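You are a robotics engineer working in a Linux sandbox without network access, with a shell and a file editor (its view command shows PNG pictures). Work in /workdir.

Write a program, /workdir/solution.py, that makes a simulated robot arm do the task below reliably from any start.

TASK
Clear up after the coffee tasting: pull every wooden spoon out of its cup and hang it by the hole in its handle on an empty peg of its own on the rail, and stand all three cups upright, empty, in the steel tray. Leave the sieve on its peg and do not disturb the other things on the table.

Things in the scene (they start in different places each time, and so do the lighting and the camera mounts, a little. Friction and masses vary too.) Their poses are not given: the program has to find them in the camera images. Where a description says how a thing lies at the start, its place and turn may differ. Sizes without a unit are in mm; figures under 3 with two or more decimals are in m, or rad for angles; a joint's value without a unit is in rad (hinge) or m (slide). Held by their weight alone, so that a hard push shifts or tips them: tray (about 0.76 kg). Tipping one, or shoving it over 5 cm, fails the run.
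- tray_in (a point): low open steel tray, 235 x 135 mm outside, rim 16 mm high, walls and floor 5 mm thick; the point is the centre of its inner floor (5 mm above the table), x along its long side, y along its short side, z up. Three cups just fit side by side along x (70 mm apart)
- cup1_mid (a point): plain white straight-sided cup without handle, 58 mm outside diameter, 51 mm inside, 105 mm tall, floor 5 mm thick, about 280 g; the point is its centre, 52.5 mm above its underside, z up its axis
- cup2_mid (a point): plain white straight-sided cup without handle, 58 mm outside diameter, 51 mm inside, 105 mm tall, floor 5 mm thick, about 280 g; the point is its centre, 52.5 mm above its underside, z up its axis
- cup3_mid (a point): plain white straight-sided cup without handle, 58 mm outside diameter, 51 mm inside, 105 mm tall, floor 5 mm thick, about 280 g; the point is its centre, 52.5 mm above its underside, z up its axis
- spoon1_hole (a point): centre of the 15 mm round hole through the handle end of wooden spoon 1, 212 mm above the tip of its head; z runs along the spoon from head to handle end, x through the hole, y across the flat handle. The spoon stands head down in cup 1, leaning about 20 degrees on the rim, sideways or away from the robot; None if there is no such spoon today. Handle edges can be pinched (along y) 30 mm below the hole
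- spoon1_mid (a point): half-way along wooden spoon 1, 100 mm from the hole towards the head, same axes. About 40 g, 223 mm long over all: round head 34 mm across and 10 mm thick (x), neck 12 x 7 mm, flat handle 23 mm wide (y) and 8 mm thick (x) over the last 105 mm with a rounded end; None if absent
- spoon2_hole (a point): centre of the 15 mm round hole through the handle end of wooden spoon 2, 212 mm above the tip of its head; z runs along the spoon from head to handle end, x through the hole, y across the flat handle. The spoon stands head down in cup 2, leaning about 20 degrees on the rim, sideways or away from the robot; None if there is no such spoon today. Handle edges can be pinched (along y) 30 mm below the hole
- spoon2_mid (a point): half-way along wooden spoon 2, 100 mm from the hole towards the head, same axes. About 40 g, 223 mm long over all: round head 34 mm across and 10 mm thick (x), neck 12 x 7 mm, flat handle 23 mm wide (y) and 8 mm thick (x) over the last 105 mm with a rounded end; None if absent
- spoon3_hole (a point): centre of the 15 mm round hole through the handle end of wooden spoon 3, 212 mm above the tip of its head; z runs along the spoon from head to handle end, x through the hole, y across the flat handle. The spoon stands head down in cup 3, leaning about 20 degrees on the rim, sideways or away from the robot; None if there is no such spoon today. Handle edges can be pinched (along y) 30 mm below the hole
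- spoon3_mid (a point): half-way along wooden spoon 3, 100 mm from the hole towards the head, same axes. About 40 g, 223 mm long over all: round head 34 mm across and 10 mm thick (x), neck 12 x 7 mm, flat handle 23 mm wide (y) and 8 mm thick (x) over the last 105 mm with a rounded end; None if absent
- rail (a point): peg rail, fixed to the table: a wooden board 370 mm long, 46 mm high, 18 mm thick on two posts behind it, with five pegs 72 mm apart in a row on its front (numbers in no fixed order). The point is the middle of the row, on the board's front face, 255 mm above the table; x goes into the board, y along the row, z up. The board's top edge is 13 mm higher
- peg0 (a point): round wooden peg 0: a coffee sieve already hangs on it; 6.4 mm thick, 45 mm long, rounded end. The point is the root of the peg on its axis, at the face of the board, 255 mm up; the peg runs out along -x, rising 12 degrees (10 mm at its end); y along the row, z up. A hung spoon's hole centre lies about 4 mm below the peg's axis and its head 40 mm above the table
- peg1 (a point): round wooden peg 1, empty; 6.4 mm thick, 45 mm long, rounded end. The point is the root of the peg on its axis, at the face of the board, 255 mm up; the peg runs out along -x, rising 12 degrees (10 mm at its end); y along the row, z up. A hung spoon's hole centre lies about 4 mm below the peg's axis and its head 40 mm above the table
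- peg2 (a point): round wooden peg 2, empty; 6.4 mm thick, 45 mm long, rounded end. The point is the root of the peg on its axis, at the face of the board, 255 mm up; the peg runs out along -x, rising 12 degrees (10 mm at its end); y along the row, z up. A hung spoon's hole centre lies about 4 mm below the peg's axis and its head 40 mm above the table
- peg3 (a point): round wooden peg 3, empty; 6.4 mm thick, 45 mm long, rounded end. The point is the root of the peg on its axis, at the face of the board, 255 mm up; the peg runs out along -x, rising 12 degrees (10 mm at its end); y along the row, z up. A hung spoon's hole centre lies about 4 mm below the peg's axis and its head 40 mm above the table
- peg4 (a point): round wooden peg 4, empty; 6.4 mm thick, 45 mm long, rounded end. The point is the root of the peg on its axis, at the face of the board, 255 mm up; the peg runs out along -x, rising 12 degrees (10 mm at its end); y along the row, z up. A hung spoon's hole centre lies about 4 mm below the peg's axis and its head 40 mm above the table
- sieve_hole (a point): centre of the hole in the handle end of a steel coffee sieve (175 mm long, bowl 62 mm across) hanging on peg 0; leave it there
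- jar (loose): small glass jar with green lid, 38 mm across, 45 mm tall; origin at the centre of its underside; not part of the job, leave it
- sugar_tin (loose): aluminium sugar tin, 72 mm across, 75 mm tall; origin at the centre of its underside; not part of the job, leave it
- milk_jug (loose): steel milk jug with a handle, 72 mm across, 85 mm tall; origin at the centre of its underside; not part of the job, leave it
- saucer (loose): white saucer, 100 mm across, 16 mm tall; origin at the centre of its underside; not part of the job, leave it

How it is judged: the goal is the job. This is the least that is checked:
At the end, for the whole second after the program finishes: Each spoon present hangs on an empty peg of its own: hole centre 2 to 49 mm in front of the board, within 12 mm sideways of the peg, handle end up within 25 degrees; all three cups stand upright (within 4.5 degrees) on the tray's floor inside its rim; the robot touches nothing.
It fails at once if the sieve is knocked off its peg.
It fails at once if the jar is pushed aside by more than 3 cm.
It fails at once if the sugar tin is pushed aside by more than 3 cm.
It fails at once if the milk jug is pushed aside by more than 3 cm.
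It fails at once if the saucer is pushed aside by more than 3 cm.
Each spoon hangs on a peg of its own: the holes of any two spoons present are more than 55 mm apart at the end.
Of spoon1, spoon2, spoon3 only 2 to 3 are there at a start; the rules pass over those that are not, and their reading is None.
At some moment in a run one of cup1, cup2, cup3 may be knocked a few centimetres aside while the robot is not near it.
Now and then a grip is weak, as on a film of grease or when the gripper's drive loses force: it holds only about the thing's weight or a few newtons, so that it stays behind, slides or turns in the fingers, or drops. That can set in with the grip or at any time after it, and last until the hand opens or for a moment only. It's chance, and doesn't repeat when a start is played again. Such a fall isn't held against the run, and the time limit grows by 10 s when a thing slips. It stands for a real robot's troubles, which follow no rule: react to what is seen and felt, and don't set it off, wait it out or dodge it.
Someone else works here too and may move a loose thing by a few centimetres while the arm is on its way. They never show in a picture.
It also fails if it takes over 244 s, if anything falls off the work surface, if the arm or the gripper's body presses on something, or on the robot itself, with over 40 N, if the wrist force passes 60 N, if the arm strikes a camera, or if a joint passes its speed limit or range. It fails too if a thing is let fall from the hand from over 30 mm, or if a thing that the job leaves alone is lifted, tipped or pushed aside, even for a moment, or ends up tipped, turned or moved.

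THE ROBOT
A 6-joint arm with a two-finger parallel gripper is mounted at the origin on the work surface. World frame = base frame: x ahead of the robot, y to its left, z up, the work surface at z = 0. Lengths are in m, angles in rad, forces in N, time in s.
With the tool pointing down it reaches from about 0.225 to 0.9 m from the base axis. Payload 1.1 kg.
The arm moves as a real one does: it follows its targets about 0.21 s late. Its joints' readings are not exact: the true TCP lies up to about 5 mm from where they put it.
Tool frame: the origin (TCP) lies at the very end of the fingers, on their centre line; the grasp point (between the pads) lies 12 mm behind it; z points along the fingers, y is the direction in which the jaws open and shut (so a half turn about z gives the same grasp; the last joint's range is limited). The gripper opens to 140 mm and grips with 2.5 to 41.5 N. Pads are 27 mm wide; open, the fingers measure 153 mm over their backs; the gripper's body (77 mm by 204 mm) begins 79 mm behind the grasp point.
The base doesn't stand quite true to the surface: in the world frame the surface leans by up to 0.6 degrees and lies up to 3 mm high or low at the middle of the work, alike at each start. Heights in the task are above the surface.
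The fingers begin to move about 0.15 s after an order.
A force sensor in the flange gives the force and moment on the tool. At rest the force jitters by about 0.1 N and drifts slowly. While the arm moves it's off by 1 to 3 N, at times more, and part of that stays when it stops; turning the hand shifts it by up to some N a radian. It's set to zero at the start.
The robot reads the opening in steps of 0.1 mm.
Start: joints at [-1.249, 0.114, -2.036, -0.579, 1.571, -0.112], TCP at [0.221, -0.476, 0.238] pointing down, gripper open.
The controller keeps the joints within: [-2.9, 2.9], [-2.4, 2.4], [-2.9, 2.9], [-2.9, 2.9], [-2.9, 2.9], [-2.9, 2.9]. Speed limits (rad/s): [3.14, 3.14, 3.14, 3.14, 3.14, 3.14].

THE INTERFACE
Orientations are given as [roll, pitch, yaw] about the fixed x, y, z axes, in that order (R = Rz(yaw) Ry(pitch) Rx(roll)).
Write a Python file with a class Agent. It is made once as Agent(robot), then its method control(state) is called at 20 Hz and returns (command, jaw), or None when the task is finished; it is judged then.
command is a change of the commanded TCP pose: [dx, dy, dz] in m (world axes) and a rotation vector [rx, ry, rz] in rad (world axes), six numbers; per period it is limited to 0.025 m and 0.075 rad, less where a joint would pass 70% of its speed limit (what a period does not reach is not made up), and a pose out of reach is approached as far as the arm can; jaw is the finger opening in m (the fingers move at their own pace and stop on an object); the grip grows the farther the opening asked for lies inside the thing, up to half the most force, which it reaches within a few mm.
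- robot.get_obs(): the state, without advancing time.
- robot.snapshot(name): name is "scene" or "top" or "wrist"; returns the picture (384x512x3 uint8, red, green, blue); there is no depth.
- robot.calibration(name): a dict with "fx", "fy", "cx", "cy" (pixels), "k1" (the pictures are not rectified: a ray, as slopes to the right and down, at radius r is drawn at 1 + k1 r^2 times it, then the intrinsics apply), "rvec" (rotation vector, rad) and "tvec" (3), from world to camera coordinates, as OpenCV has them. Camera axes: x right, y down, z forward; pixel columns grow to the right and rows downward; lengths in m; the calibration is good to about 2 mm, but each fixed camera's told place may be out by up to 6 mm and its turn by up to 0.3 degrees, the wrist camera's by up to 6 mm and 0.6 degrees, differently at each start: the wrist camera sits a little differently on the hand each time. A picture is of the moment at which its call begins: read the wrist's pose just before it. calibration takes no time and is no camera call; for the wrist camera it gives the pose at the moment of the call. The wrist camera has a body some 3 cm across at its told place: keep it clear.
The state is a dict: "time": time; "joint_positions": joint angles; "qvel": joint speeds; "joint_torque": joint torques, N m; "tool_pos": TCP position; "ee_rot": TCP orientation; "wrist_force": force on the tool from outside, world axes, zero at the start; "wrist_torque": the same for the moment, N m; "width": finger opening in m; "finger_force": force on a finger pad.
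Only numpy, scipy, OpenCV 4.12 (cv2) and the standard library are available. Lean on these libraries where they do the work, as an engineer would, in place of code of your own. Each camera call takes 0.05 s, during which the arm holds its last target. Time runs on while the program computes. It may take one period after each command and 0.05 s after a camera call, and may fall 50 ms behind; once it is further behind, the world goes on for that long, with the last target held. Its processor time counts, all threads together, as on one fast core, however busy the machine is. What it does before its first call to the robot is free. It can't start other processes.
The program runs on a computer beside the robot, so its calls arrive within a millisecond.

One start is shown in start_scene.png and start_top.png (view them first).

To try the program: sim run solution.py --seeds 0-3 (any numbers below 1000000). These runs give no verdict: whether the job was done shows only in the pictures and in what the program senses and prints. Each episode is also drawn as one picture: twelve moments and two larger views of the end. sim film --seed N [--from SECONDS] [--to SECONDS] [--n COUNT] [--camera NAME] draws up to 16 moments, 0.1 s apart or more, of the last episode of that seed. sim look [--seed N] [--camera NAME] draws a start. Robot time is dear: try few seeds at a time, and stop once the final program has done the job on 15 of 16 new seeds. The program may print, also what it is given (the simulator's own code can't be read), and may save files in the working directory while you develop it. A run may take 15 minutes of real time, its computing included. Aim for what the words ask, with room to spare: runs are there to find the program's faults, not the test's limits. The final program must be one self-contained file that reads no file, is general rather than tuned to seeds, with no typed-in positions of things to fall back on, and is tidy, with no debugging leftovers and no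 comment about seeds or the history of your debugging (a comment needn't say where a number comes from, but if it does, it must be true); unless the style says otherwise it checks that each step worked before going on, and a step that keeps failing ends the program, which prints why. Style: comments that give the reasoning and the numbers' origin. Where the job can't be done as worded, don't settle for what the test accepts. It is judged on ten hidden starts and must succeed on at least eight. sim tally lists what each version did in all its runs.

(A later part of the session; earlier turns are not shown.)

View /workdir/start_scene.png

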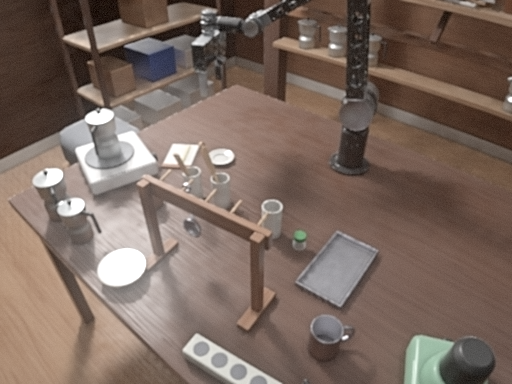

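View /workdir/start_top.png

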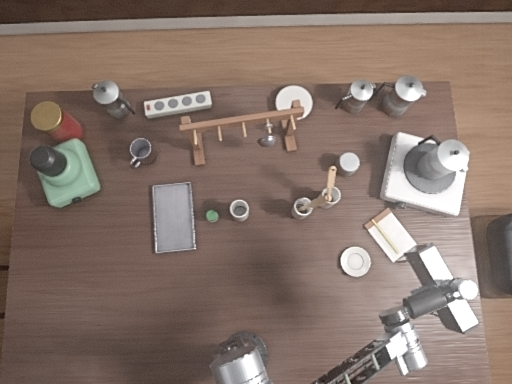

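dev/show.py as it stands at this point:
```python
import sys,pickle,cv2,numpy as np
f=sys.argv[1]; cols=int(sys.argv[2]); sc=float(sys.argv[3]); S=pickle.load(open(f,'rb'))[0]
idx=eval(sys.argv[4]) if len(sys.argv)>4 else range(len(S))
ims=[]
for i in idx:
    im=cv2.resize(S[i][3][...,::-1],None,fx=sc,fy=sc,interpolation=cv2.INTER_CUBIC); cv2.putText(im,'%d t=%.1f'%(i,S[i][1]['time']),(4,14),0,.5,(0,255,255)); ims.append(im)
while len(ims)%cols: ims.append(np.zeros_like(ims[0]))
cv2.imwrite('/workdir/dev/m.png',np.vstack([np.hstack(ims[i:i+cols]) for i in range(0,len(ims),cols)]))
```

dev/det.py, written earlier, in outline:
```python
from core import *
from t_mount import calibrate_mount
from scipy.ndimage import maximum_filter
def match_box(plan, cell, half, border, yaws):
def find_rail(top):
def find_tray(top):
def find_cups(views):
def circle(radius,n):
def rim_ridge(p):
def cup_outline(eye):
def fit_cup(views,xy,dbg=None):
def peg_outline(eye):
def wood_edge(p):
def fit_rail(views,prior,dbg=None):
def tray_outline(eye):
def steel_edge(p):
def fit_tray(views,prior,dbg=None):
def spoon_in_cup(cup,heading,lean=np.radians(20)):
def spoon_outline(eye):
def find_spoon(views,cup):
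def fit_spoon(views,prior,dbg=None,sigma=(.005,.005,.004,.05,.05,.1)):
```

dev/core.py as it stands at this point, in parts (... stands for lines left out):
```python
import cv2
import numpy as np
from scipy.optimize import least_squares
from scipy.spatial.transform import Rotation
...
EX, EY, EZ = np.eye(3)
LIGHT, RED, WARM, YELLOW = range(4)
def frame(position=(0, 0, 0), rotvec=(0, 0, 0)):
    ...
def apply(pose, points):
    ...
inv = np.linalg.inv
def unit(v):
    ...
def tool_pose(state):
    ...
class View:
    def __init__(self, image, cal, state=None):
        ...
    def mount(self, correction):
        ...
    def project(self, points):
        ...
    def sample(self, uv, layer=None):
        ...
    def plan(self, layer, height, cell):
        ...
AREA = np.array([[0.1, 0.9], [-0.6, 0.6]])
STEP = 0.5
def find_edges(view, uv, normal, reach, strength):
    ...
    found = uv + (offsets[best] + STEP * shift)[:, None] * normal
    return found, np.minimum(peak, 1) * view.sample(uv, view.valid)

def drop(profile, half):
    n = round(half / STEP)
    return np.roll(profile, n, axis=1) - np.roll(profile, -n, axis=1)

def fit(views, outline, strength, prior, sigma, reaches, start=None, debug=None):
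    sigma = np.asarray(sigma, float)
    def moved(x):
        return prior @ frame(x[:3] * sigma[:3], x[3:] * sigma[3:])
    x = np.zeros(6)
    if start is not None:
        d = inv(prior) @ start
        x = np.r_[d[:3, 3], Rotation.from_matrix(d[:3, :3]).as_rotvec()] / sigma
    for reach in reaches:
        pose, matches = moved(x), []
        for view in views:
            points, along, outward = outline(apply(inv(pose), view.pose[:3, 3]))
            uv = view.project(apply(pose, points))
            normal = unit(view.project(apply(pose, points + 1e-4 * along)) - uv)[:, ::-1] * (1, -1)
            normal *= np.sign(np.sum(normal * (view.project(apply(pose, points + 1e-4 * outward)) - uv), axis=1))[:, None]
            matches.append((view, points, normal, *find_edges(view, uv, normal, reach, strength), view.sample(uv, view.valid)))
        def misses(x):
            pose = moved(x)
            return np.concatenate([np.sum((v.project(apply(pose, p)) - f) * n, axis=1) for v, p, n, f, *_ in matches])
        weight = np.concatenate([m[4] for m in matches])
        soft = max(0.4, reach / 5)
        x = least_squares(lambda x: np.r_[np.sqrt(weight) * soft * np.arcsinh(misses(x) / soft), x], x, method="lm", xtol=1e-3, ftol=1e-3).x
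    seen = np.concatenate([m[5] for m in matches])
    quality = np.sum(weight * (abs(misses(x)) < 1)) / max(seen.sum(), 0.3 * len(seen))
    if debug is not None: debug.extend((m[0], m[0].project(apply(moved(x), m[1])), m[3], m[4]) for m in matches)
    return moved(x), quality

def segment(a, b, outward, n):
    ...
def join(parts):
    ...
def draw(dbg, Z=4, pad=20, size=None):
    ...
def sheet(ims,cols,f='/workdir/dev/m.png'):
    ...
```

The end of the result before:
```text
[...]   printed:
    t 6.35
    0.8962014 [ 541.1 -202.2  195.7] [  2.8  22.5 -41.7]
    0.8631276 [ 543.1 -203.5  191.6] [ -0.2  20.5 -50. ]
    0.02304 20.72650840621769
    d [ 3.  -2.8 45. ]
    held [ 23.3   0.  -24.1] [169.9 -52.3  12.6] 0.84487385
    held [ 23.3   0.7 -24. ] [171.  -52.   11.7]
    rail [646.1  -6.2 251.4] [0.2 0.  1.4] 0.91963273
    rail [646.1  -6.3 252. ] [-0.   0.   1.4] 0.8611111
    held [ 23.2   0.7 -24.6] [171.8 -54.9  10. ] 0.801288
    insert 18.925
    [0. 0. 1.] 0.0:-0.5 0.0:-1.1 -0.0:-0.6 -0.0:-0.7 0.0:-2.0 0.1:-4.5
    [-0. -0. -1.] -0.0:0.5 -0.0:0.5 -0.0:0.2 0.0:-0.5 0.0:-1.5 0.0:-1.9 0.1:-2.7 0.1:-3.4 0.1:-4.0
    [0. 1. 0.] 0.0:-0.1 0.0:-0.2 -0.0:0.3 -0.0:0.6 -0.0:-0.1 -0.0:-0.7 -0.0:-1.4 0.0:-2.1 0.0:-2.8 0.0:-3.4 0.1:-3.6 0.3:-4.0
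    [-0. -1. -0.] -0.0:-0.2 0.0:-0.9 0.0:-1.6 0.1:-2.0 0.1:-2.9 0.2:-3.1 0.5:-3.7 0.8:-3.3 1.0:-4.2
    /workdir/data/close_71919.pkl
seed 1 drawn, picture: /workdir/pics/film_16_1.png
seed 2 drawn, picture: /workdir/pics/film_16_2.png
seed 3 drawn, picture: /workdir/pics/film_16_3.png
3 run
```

```bash
cd /workdir/data; mv close_35908.pkl close_1.pkl; mv close_60367.pkl close_2.pkl; mv close_71919.pkl close_3.pkl; cd ..; python3 - <<'E'
import pickle,numpy as np,cv2
rows=[]
for k in (1,2,3):
    S=pickle.load(open(f'/workdir/data/close_{k}.pkl','rb'))[0]
    rows.append(np.hstack([cv2.resize(S[i][3][100:370,166:346],None,fx=1.6,fy=1.6,interpolation=cv2.INTER_CUBIC) for i in (7,8,9,10,11,14,15)]))
cv2.imwrite('dev/m2.png',np.vstack(rows)[...,::-1])
E
python3 dev/show.py data/close_3.pkl 4 1 "range(7,19)"
```

View /workdir/dev/m.png

View /workdir/dev/m2.png

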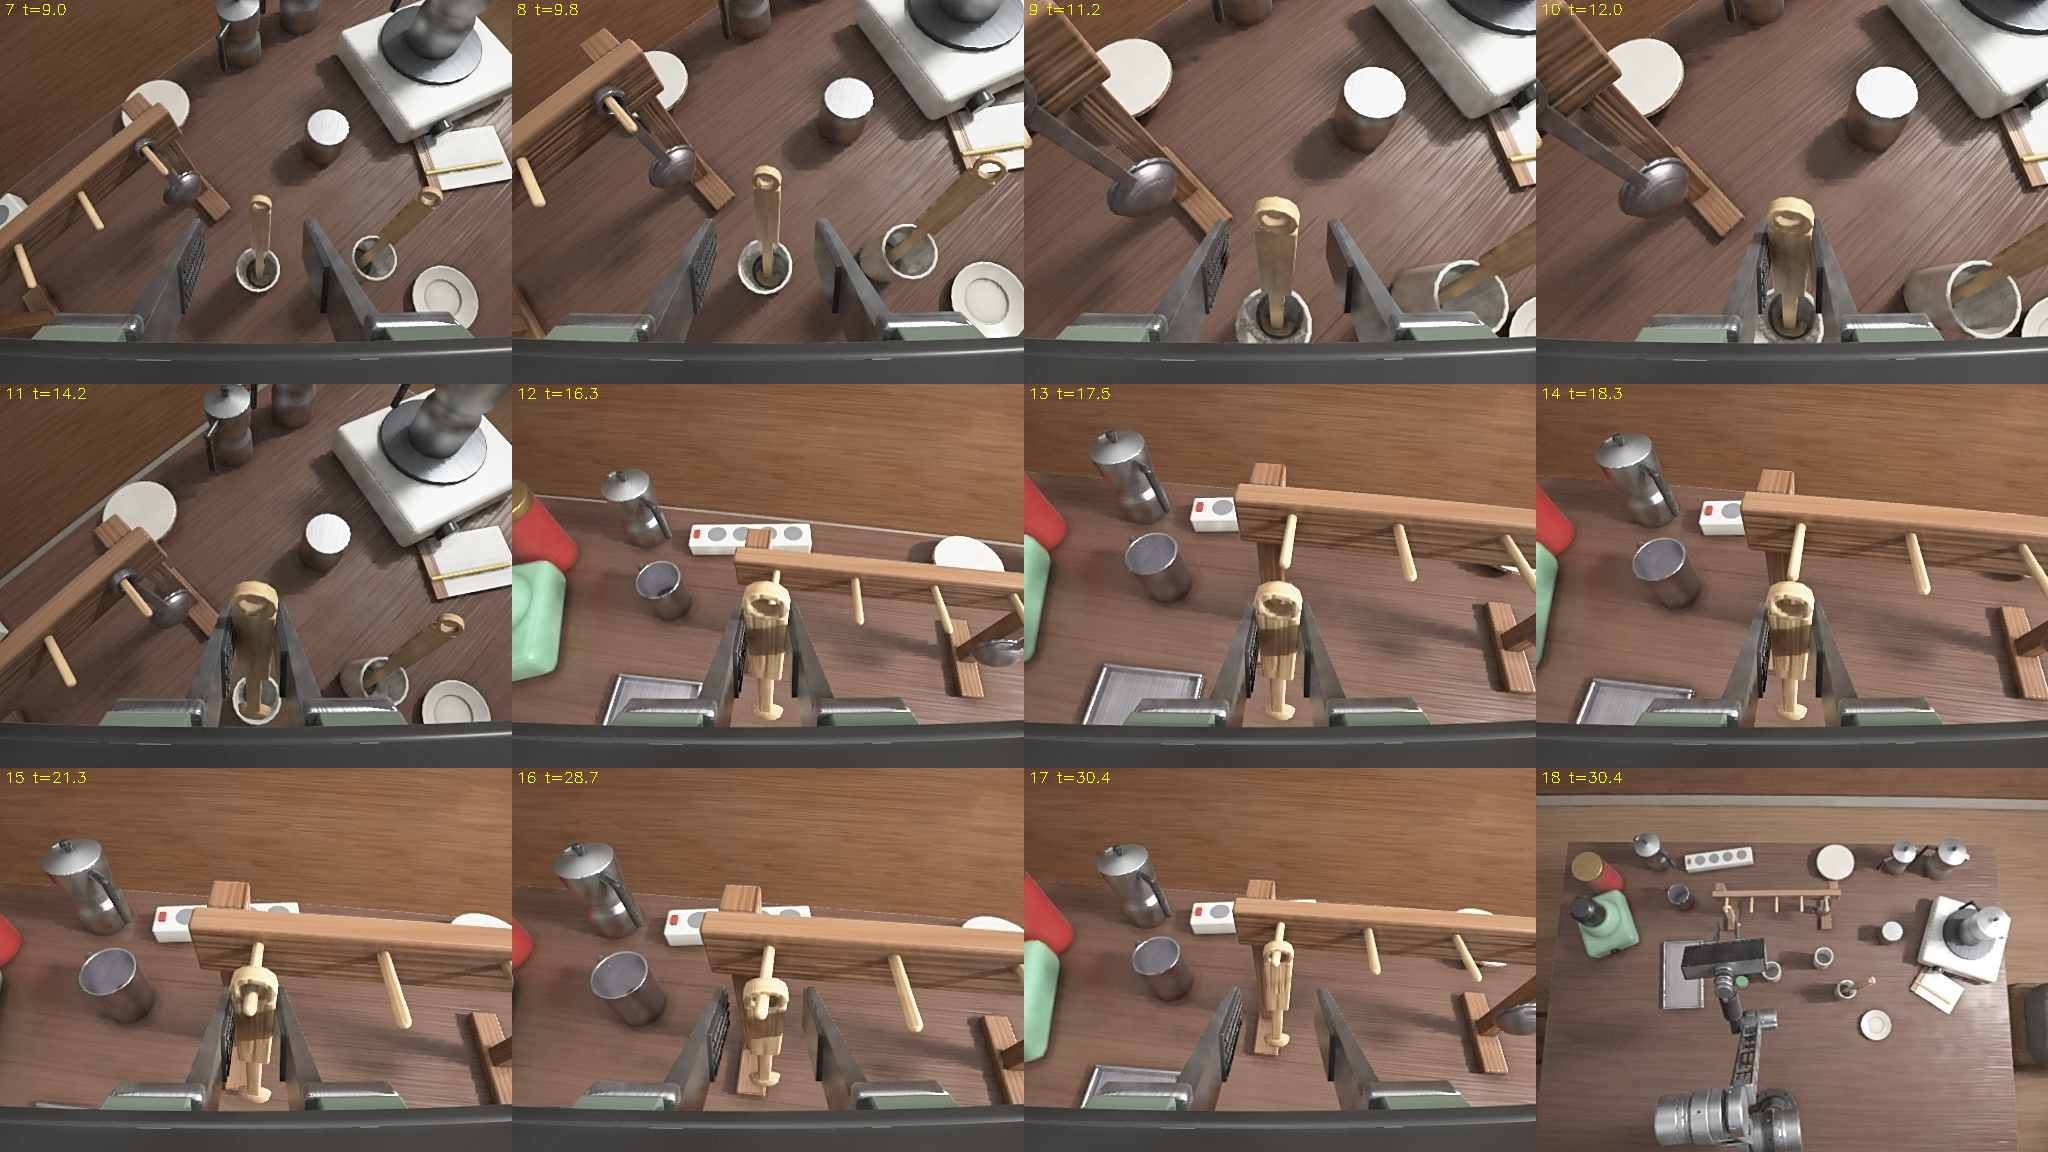

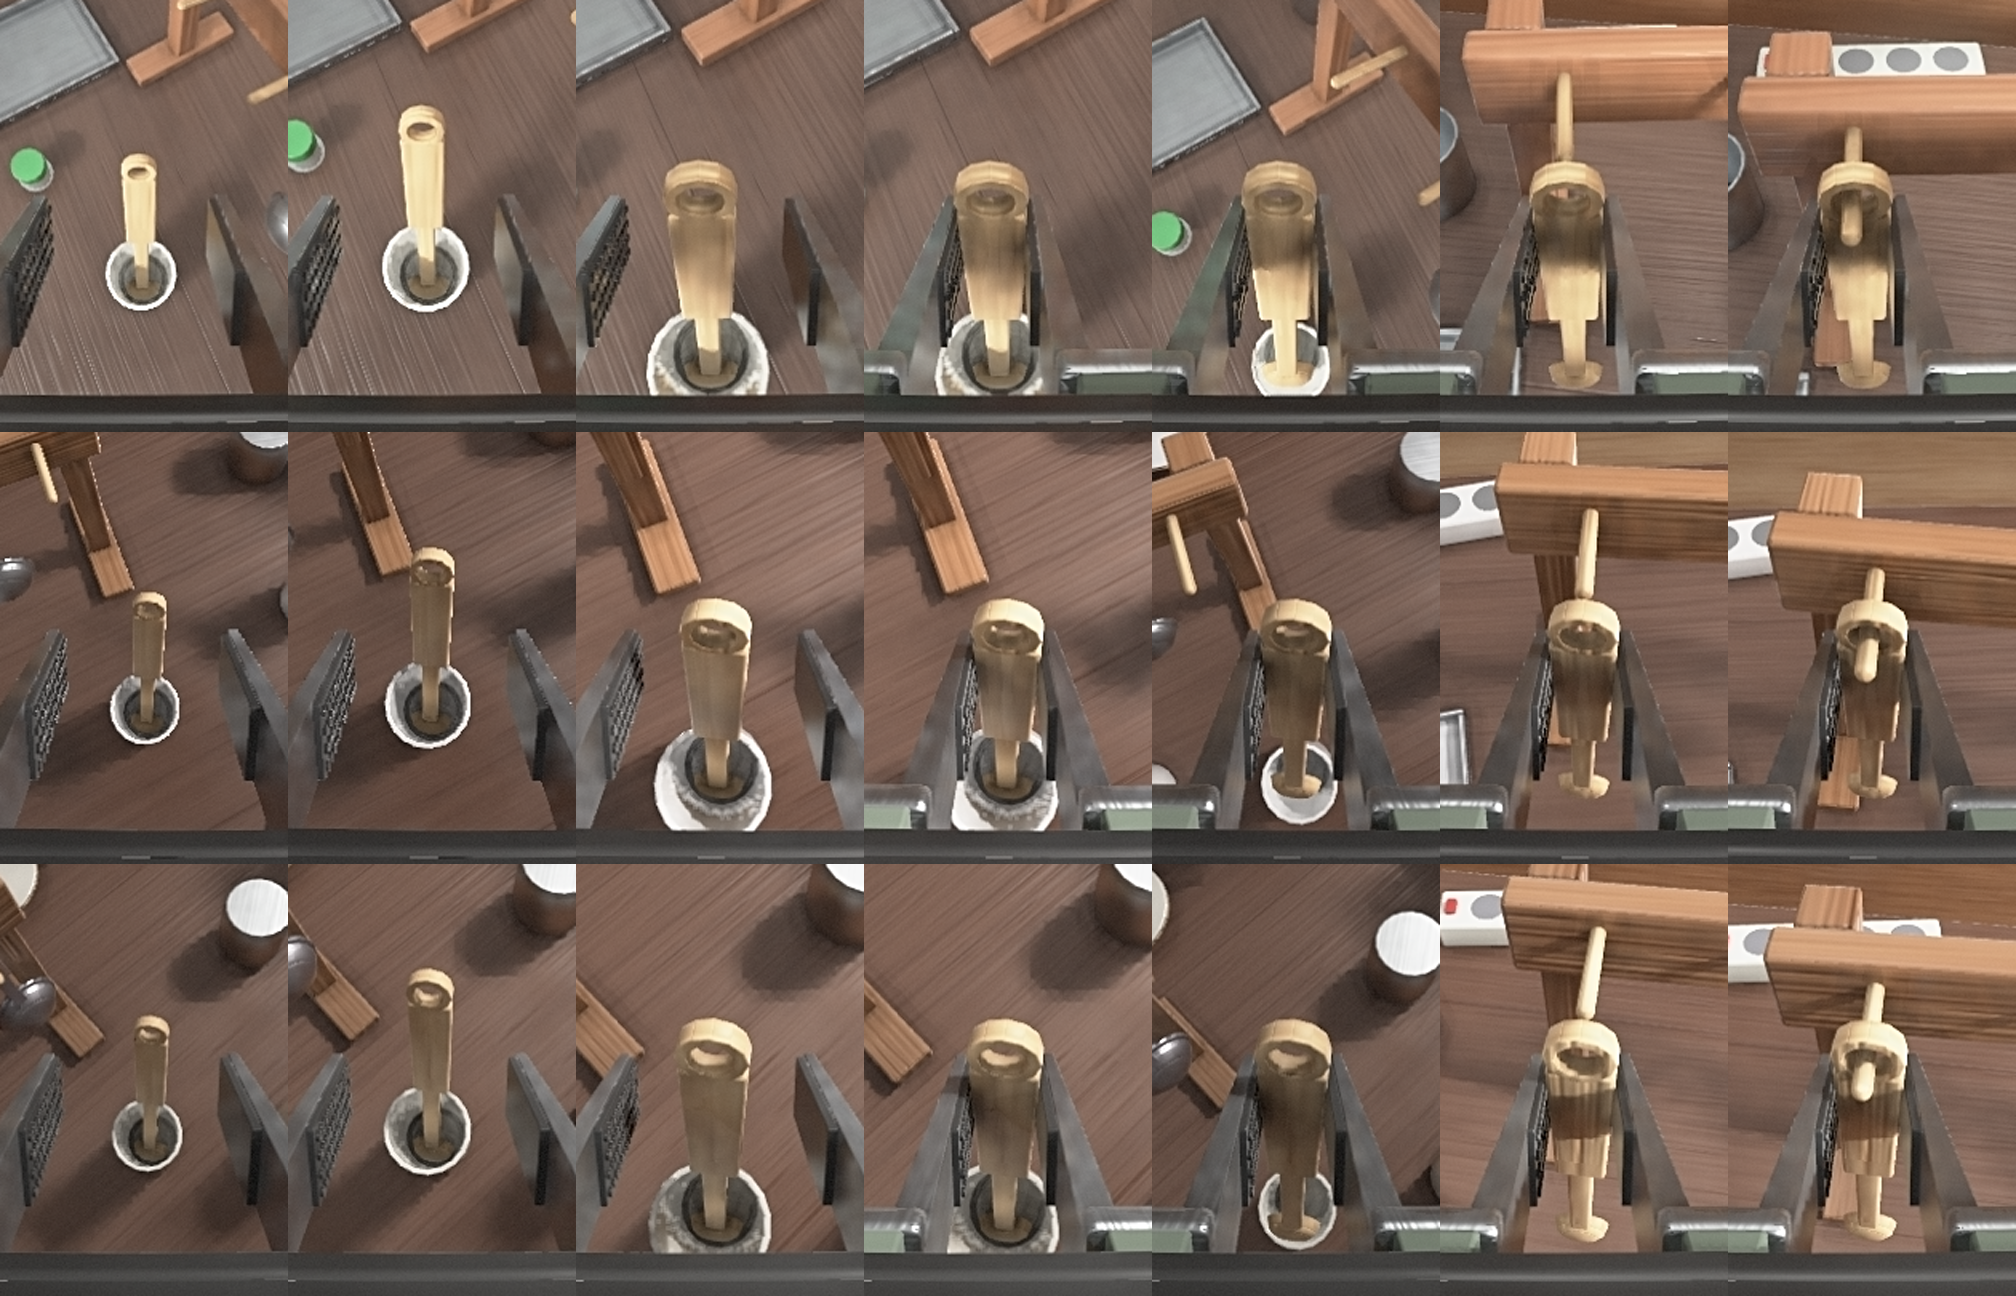

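```bash
cd /workdir/dev; cat > t_sp.py <<'E'
from det import *
import pickle
np.set_printoptions(precision=1,suppress=True,linewidth=200)
def load(f,idx=range(3,7)):
    S=pickle.load(open(f,'rb'))[0]
    V=[View(im,c,o if n=='wrist' else None) for n,o,c,im in S]
    C,q,_=calibrate_mount([V[i] for i in idx])
    for v in V:
        if v.hand is not None: v.mount(C)
    return V
if __name__=='__main__':
  rows=[]
  for k in (1,2,3):
    V=load(f'../data/close_{k}.pkl')
    for i in (9,11,13):
        v=V[i]; rows.append(cv2.resize(v.rgb[185:340,215:295,::-1],None,fx=5.5,fy=5.5,interpolation=cv2.INTER_CUBIC))
  sheet(rows,5)
E
python3 t_sp.py
```

View /workdir/dev/m.png

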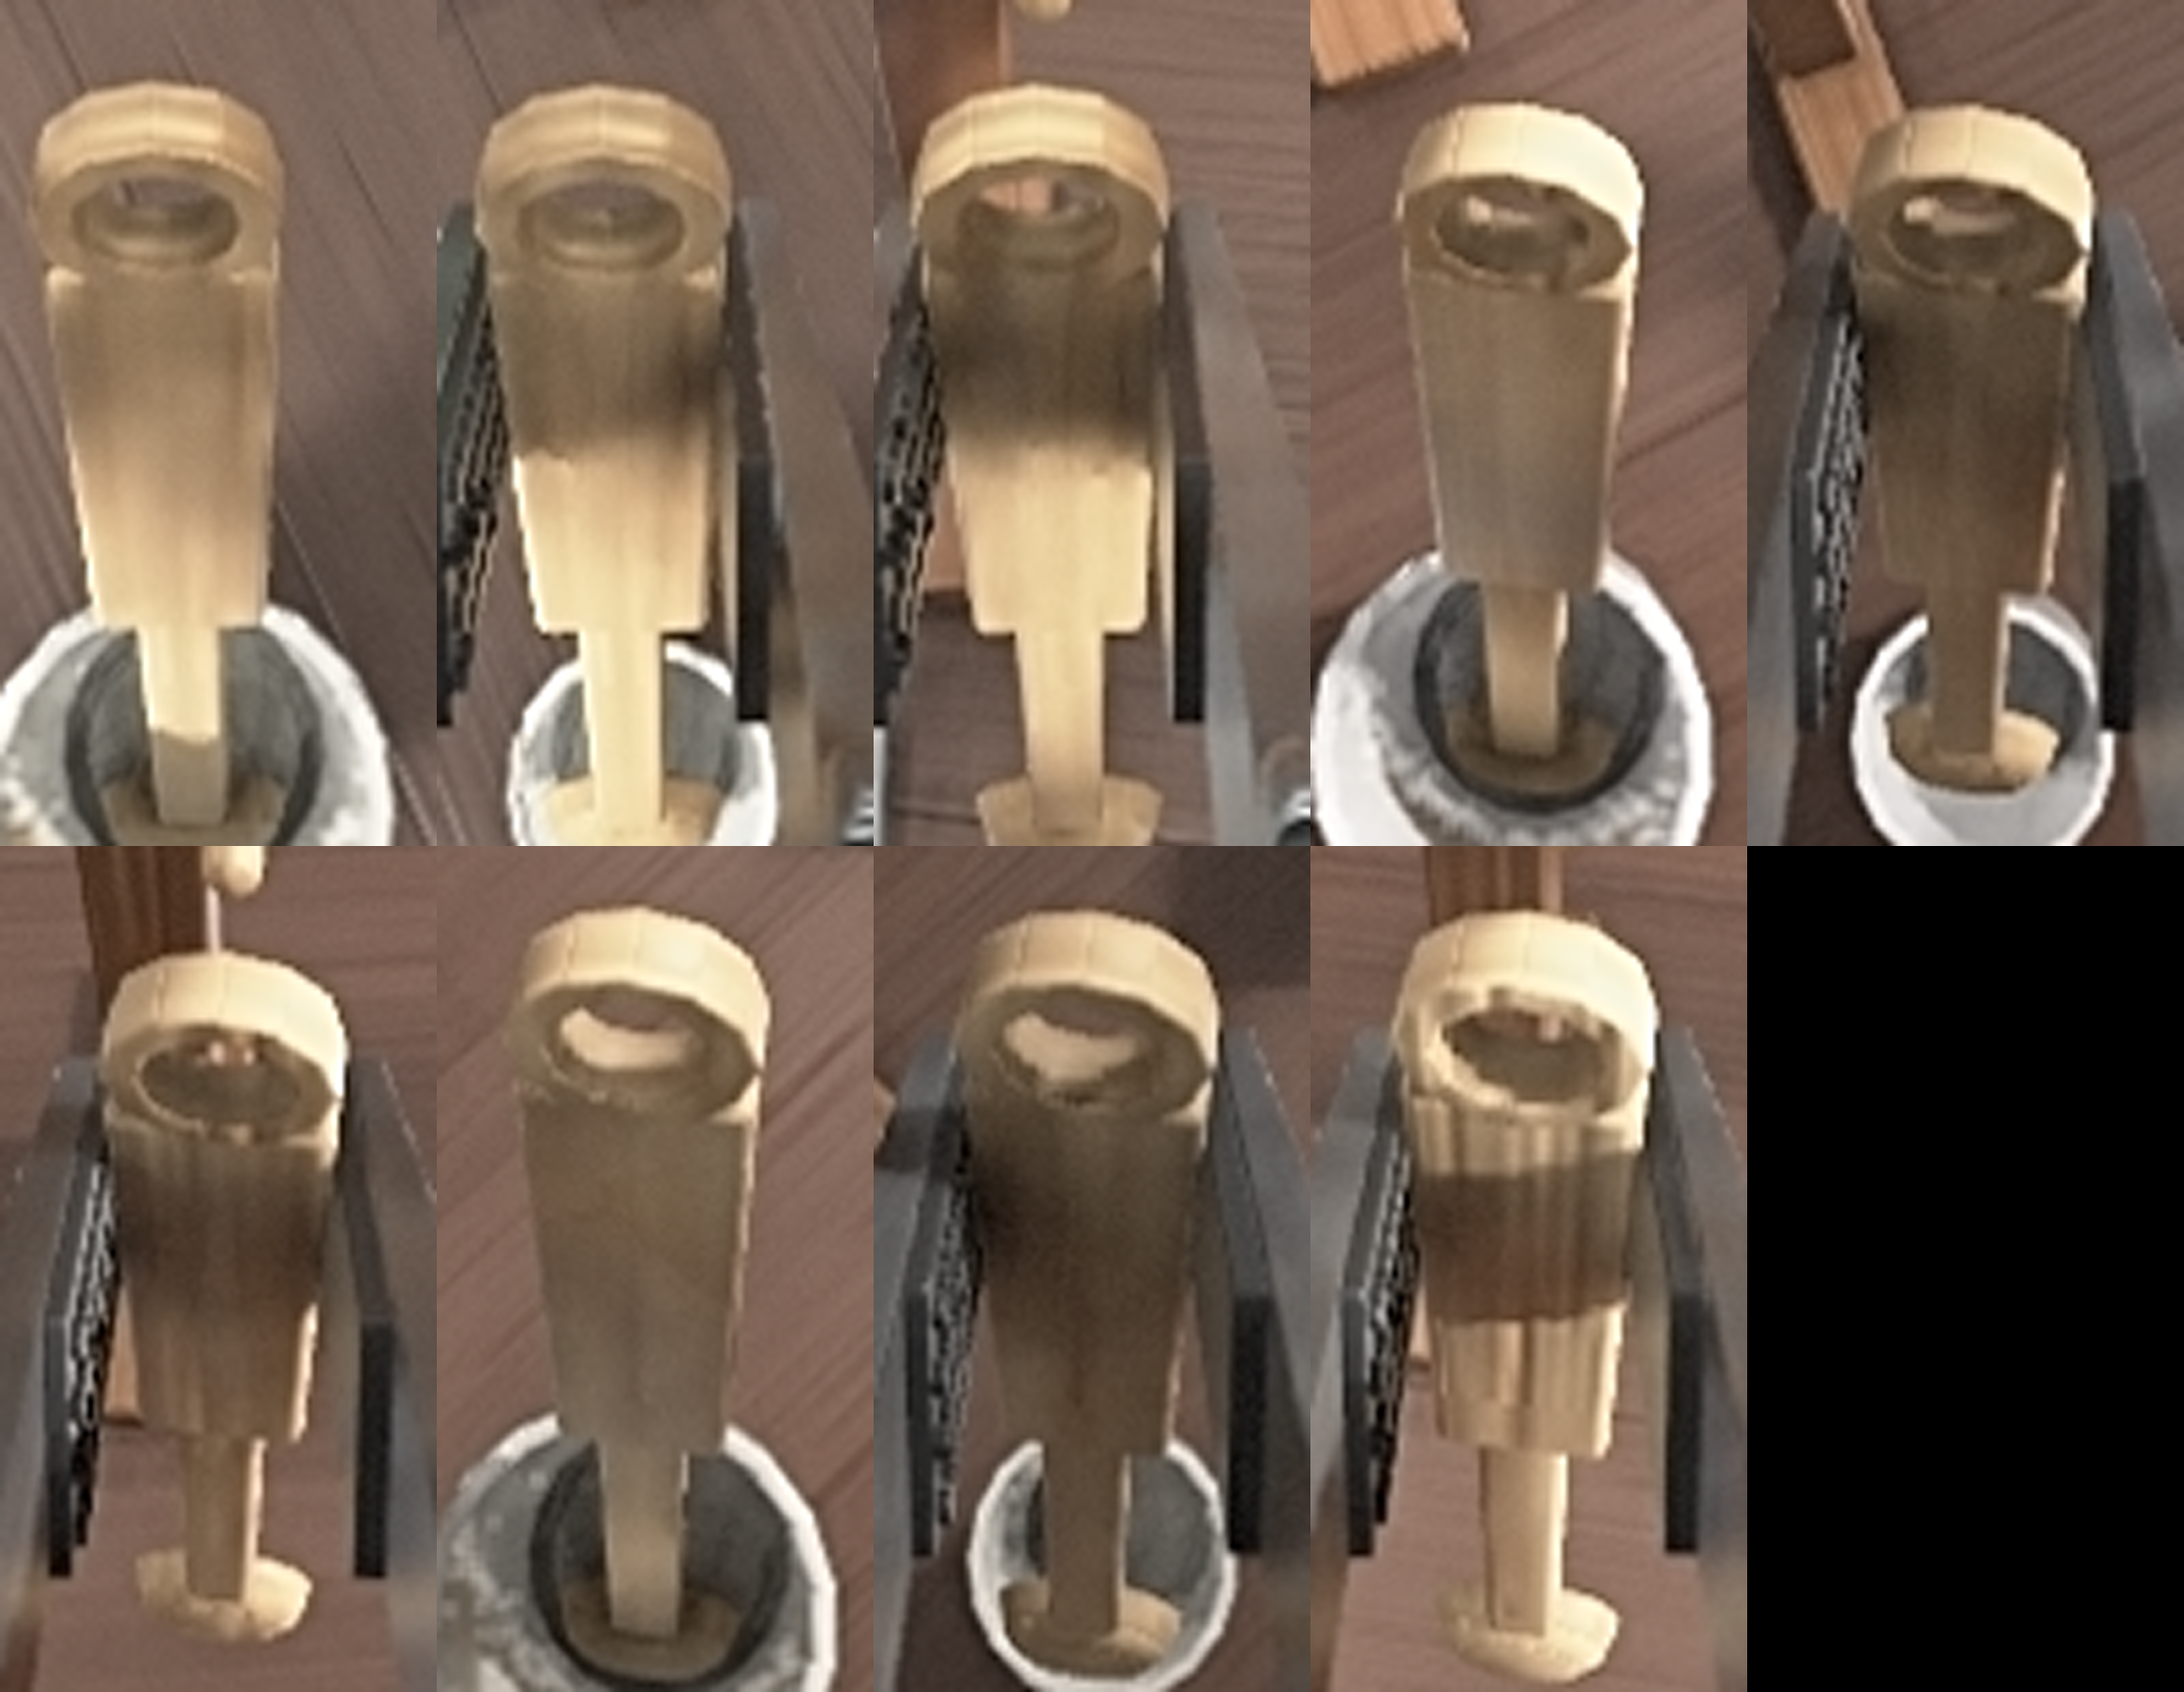

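```bash
cd /workdir/dev; cat > t_sp2.py <<'E'
from t_sp import *
ims=[]
for k in (1,2,3):
    V=load(f'../data/close_{k}.pkl')
    cups=sorted([fit_cup(V[2:7],xy)[0] for xy,_ in find_cups(V[:1]+V[2:7])[:3]],key=lambda c:-c[1,3])
    for c in cups:
        h,sc=find_spoon(V[2:7],c[:3,3])
        if sc>7: break
    sp,q=fit_spoon(V[2:7],spoon_in_cup(c[:3,3],h,.38)); print(k,c[:3,3]*1e3,sp[:3,3]*1e3,eul(sp),q)
    for idx in ([7],[8],[9],[7,8],[7,8,9],[3,4,7,8,9]):
        d=[];s2,q=fit_spoon([V[i] for i in idx],sp,d); print('  ',idx,s2[:3,3]*1e3,eul(s2),q)
        if idx==[7,8,9]: ims+=draw(d,pad=8,size=(400,600))
sheet(ims,5)
E
python3 t_sp2.py
```

View /workdir/dev/m.png

```text
1 [493.1  -9.2 102.2] [517.6  45.6 199.2] [ 1.3 21.5 67.5] 0.81579065
   [7] [520.  47. 197.] [ 0.6 20.8 66.6] 1.0
   [8] [520.   47.9 195.9] [ 0.3 20.6 65.7] 1.0
   [9] [520.2  47.3 196. ] [ 0.6 22.  67.2] 0.9361702
   [7, 8] [520.   47.4 196.7] [ 0.2 20.5 65.5] 1.0
   [7, 8, 9] [520.1  47.1 196.8] [-0.2 21.5 64.9] 0.9690658
   [3, 4, 7, 8, 9] [519.5  47.  197.8] [ 4.7 20.2 77.8] 0.7540239
2 [ 449.9 -180.8  102.7] [ 500.6 -214.1  198.4] [  2.2  22.2 -27.1] 0.8693114
   [7] [ 498.6 -214.2  199.8] [  3.   23.9 -26.7] 0.9694321
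   [8] [ 499.2 -213.9  198.8] [  2.2  23.4 -27.1] 0.9407618
   [9] [ 500.4 -214.7  196.4] [  1.2  21.4 -30.7] 0.9135132
   [7, 8] [ 498.9 -214.   199.2] [  2.6  24.1 -26.7] 0.9674696
   [7, 8, 9] [ 500.3 -214.5  196. ] [  1.6  22.9 -28.8] 0.9339787
   [3, 4, 7, 8, 9] [ 499.9 -214.2  197.3] [  3.7  22.1 -23.6] 0.8982827
3 [ 501.7 -154.4  101. ] [ 541.2 -200.8  197.6] [  4.3  22.5 -39.5] 0.7445446
   [7] [ 540.5 -201.7  197. ] [  3.4  23.1 -40.3] 0.9037854
   [8] [ 541.4 -202.4  195.8] [  3.1  22.5 -40.9] 0.8986319
   [9] [ 543.4 -203.5  191.2] [  1.4  19.5 -46.2] 0.93490356
   [7, 8] [ 541.1 -202.2  195.7] [  2.8  22.5 -41.7] 0.8962014
   [7, 8, 9] [ 542.4 -203.2  193.1] [  1.1  21.1 -46.1] 0.85222477
   [3, 4, 7, 8, 9] [ 541.1 -201.6  197. ] [  6.   21.7 -34. ] 0.6871429
```

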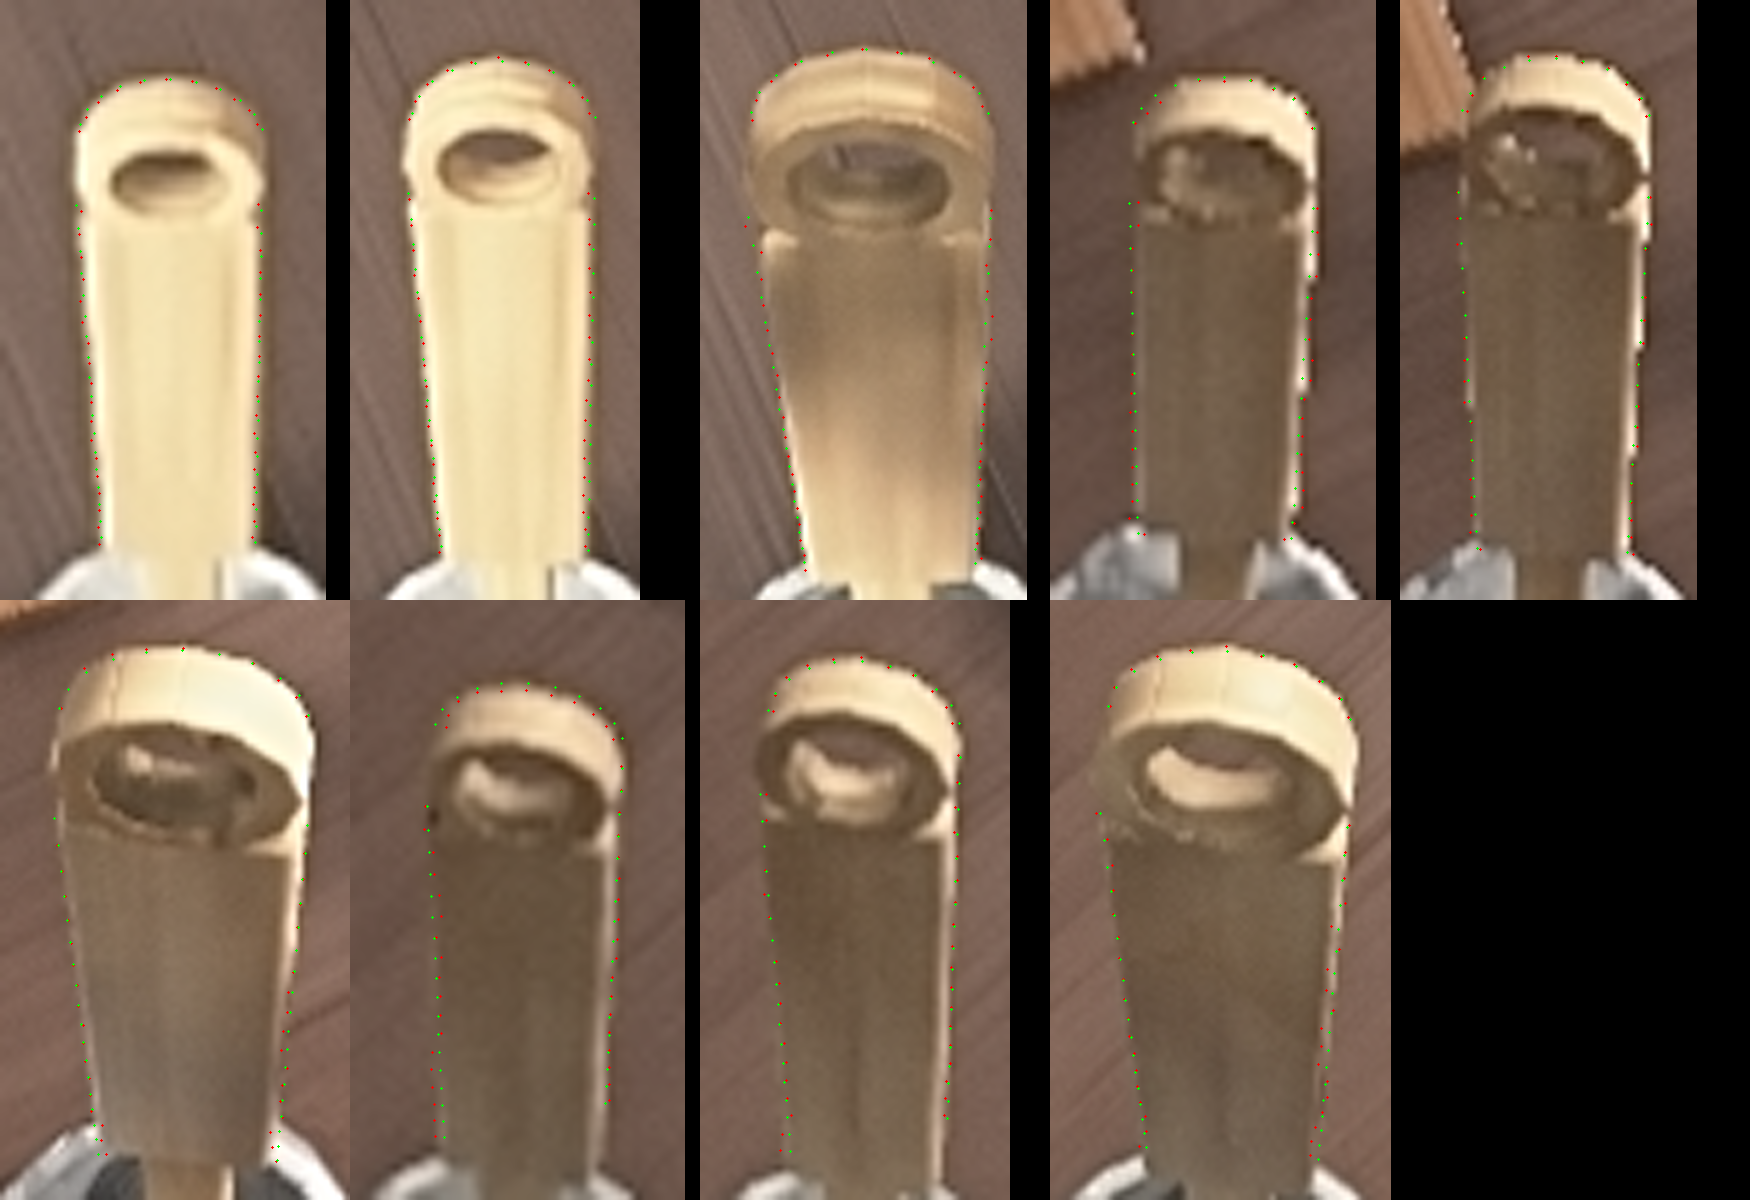

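```bash
cd /workdir/dev; python3 - <<'E'
s=open('core.py').read()
s=s.replace('''    x = np.zeros(6)
''','''    x = np.zeros(6 + len(views))
''').replace("x[3:] * sigma[3:]","x[3:6] * sigma[3:]").replace("        x = np.r_[d[:3, 3]","        x[:6] = np.r_[d[:3, 3]")
s=s.replace("axis=1) for v, p, n, f, *_ in matches])","axis=1) + grow * g for g, (v, p, n, f, *_) in zip(x[6:], matches)])").replace("start=None, debug=None","start=None, debug=None, grow=0.0")
s=s.replace("    if debug is not None:","    fit.x=x\n    if debug is not None:")
open('core.py','w').write(s)
E
cat > t_sp2.py <<'E'
from t_sp import *
import sys
SH=-.0935
def arc(c,r,degs):
    a=np.radians(degs); o=np.c_[0*a,np.sin(a),np.cos(a)]
    return np.array([np.array([0,0,c])+r*o,np.cross(EX,o),o])
def outline(whole):
  parts=[(arc(0,.0117,np.arange(-90,91,10)),.004)]
  for s in (-1,1):
    parts.append((segment((0,s*.0115,-.014),(0,s*.0115,-.088),s*EY,10),.0033))
    parts.append((segment((0,s*.0078,SH),(0,s*.0102,SH),-EZ,3),.004))
    if whole:
        parts.append((segment((0,s*.006,-.10),(0,s*.006,-.15),s*EY,5),.003))
  if whole: parts.append((arc(-.195,.017,np.arange(80,281,20)),.005))
  P=join(p for p,_ in parts); H=np.concatenate([np.full(p.shape[1],h) for p,h in parts])
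  def f(eye):
    points,along,out=P.copy()
    far=np.sum(out*(eye-points),axis=1)>0
    points[:,0]=H*np.sign(eye[0])*np.where(far,-1,1)
    return points,along,out
  return f
def seat(sp,c):
    head=apply(sp,(0,0,-.195))[2]; return sp@frame(EZ*(c[2,3]-.1+.0175-head)/sp[2,2])
if __name__=='__main__':
 ims=[]
 for k in (1,2,3):
    V=load(f'../data/close_{k}.pkl')
    cups=sorted([fit_cup(V[2:7],xy)[0] for xy,_ in find_cups(V[:1]+V[2:7])[:3]],key=lambda c:-c[1,3])
    for c in cups:
        h,sc=find_spoon(V[2:7],c[:3,3])
        if sc>7: break
    print(k,'cup',c[:3,3]*1e3,[fit_cup([V[i] for i in idx],c[:2,3])[0][:3,3]*1e3 for idx in ([7],[8],[7,8],[7,8,9])])
    F=lambda idx,p,d=None,sg=(.006,.006,.006,.05,.05,.2),w=0: fit([V[i] for i in idx],outline(w),wood_edge,p,sg,(8,4,2,1.5),debug=d,grow=.7)
    sp,q=F(range(2,7),spoon_in_cup(c[:3,3],h,.38)); print(k,sp[:3,3]*1e3,eul(sp),q,'seat',seat(sp,c)[:3,3]*1e3)
    for idx in ([7,8],[7,8,9],[3,4,7,8,9]):
        d=[];s2,q=F(idx,sp,d); print('  ',idx,s2[:3,3]*1e3,eul(s2),'%.2f'%q,fit.x[6:]*.7,'seat',seat(s2,c)[:3,3]*1e3)
        if idx==[7,8,9]: ims+=draw(d[1:],pad=8,size=(330,600)); s3=s2
    held=inv(V[10].hand)@s3; print('   held',held[:3,3]*1e3,eul(held))
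    for i in (10,11,12,13,14):
        d=[];s2,q=F([i],V[i].hand@held,d,w=1); hh=inv(V[i].hand)@s2;print('   held',hh[:3,3]*1e3,eul(hh),'%.2f'%q,fit.x[6:]*.7)
        if i in (11,13): ims+=draw(d,pad=8,size=(330,600))
 sheet(ims,6)
E
python3 t_sp2.py
```

View /workdir/dev/m.png

```text
1 cup [493.1  -9.2 102.2] [array([495.2,  -8.7, 101.9]), array([495. ,  -8.7, 103.4]), array([495. ,  -8.6, 102.5]), array([495.1,  -8.6, 103.4])]
1 [517.8  45.7 199.5] [ 2.7 21.8 71.8] 0.89671373 seat [518.   46.1 200.6]
   [7, 8] [519.7  46.7 198.5] [ 1.2 21.  68.3] 0.97 [-0.2 -0.3] seat [520.2  47.8 201.7]
   [7, 8, 9] [519.9  47.  197.2] [ 0.8 21.9 67.5] 0.95 [-0.2 -0.1 -0.2] seat [520.5  48.3 200.6]
   [3, 4, 7, 8, 9] [519.7  46.9 197.7] [ 1.3 21.9 68.5] 0.79 [-0.4 -0.6 -0.2 -0.2 -0.3] seat [520.2  47.9 200.7]
   held [ 24.5  -0.5 -28.7] [-177.3  -56.5   -3.3]
   held [ 24.7   0.4 -29.7] [179.4 -56.1   0.8] 0.87 [-0.2]
   held [ 23.5   0.2 -25.2] [179.5 -57.9   0.7] 0.84 [-0.4]
   held [ 24.5   0.3 -28.9] [177.8 -56.2   2.4] 0.86 [-0.3]
   held [ 24.9   0.4 -30. ] [179.2 -56.    0.9] 0.90 [-0.3]
   held [ 24.2   0.3 -28.1] [179.2 -56.5   0.9] 0.95 [-0.2]
2 cup [ 449.9 -180.8  102.7] [array([ 449.2, -181.4,  101.5]), array([ 449.3, -181. ,  101.8]), array([ 449.3, -181.1,  101. ]), array([ 449.3, -181.2,  103.8])]
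2 [ 500.4 -213.8  198.6] [  1.1  21.8 -29.3] 0.8421057 seat [ 501.3 -214.4  201.2]
   [7, 8] [ 499.4 -214.5  197.7] [ -0.5  21.1 -35.5] 0.88 [0.1 0.1] seat [ 500.8 -215.5  202.1]
   [7, 8, 9] [ 500.  -214.6  196.5] [ -0.5  21.6 -35.1] 0.88 [-0.   0.1  0.2] seat [ 501.6 -215.7  201.5]
   [3, 4, 7, 8, 9] [ 499.7 -214.3  198.2] [  1.1  21.6 -30.6] 0.89 [-0.3  0.  -0.1  0.  -0.1] seat [ 500.8 -215.   201.5]
   held [ 23.3  -0.3 -25.8] [170.1 -51.8  12.5]
   held [ 23.7   0.8 -26.8] [170.9 -51.8  11.7] 0.81 [0.1]
   held [ 23.5   1.  -26.9] [171.5 -51.7  11.2] 0.74 [0.3]
   held [ 23.3   0.9 -25.6] [165.7 -50.2  18.7] 0.57 [0.4]
   held [ 23.8   0.7 -26.7] [167.4 -50.7  16.1] 0.62 [0.]
   held [ 23.4   0.9 -26. ] [165.6 -50.2  18.8] 0.60 [0.3]
3 cup [ 501.7 -154.4  101. ] [array([ 501.3, -155.5,  100.4]), array([ 501.5, -155.5,  100.7]), array([ 501.5, -155.4,   99.6]), array([ 501.4, -155.6,  100.9])]
3 [ 541.2 -200.8  198.7] [  0.8  22.2 -48.9] 0.86090344 seat [ 541.3 -200.9  199. ]
   [7, 8] [ 540.4 -201.8  199. ] [ -1.6  21.8 -53.8] 0.89 [-0.3 -0.3] seat [ 540.5 -201.9  199.4]
   [7, 8, 9] [ 541.9 -202.7  194.8] [ -1.3  22.6 -51.2] 0.84 [-0.5 -0.3 -0.1] seat [ 542.9 -203.8  198.4]
   [3, 4, 7, 8, 9] [ 541.5 -202.2  196.1] [ -1.4  22.2 -53.3] 0.78 [-1.3 -0.5 -0.3 -0.1 -0. ] seat [ 542.2 -203.1  198.9]
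   held [ 23.9  -0.5 -27.6] [167.3 -54.2  15.1]
   held [ 23.8   0.6 -27.3] [171.  -54.1  11.4] 0.65 [0.1]
   held [ 23.    0.8 -24.8] [168.8 -55.   13.9] 0.72 [-0.1]
   held [ 24.7   0.7 -30.5] [170.9 -53.4  11.7] 0.77 [0.2]
   held [ 24.4   0.8 -29.8] [170.3 -53.5  12.4] 0.78 [0.2]
   held [ 24.1   0.8 -28.6] [165.9 -52.8  17.8] 0.73 [0.2]
```

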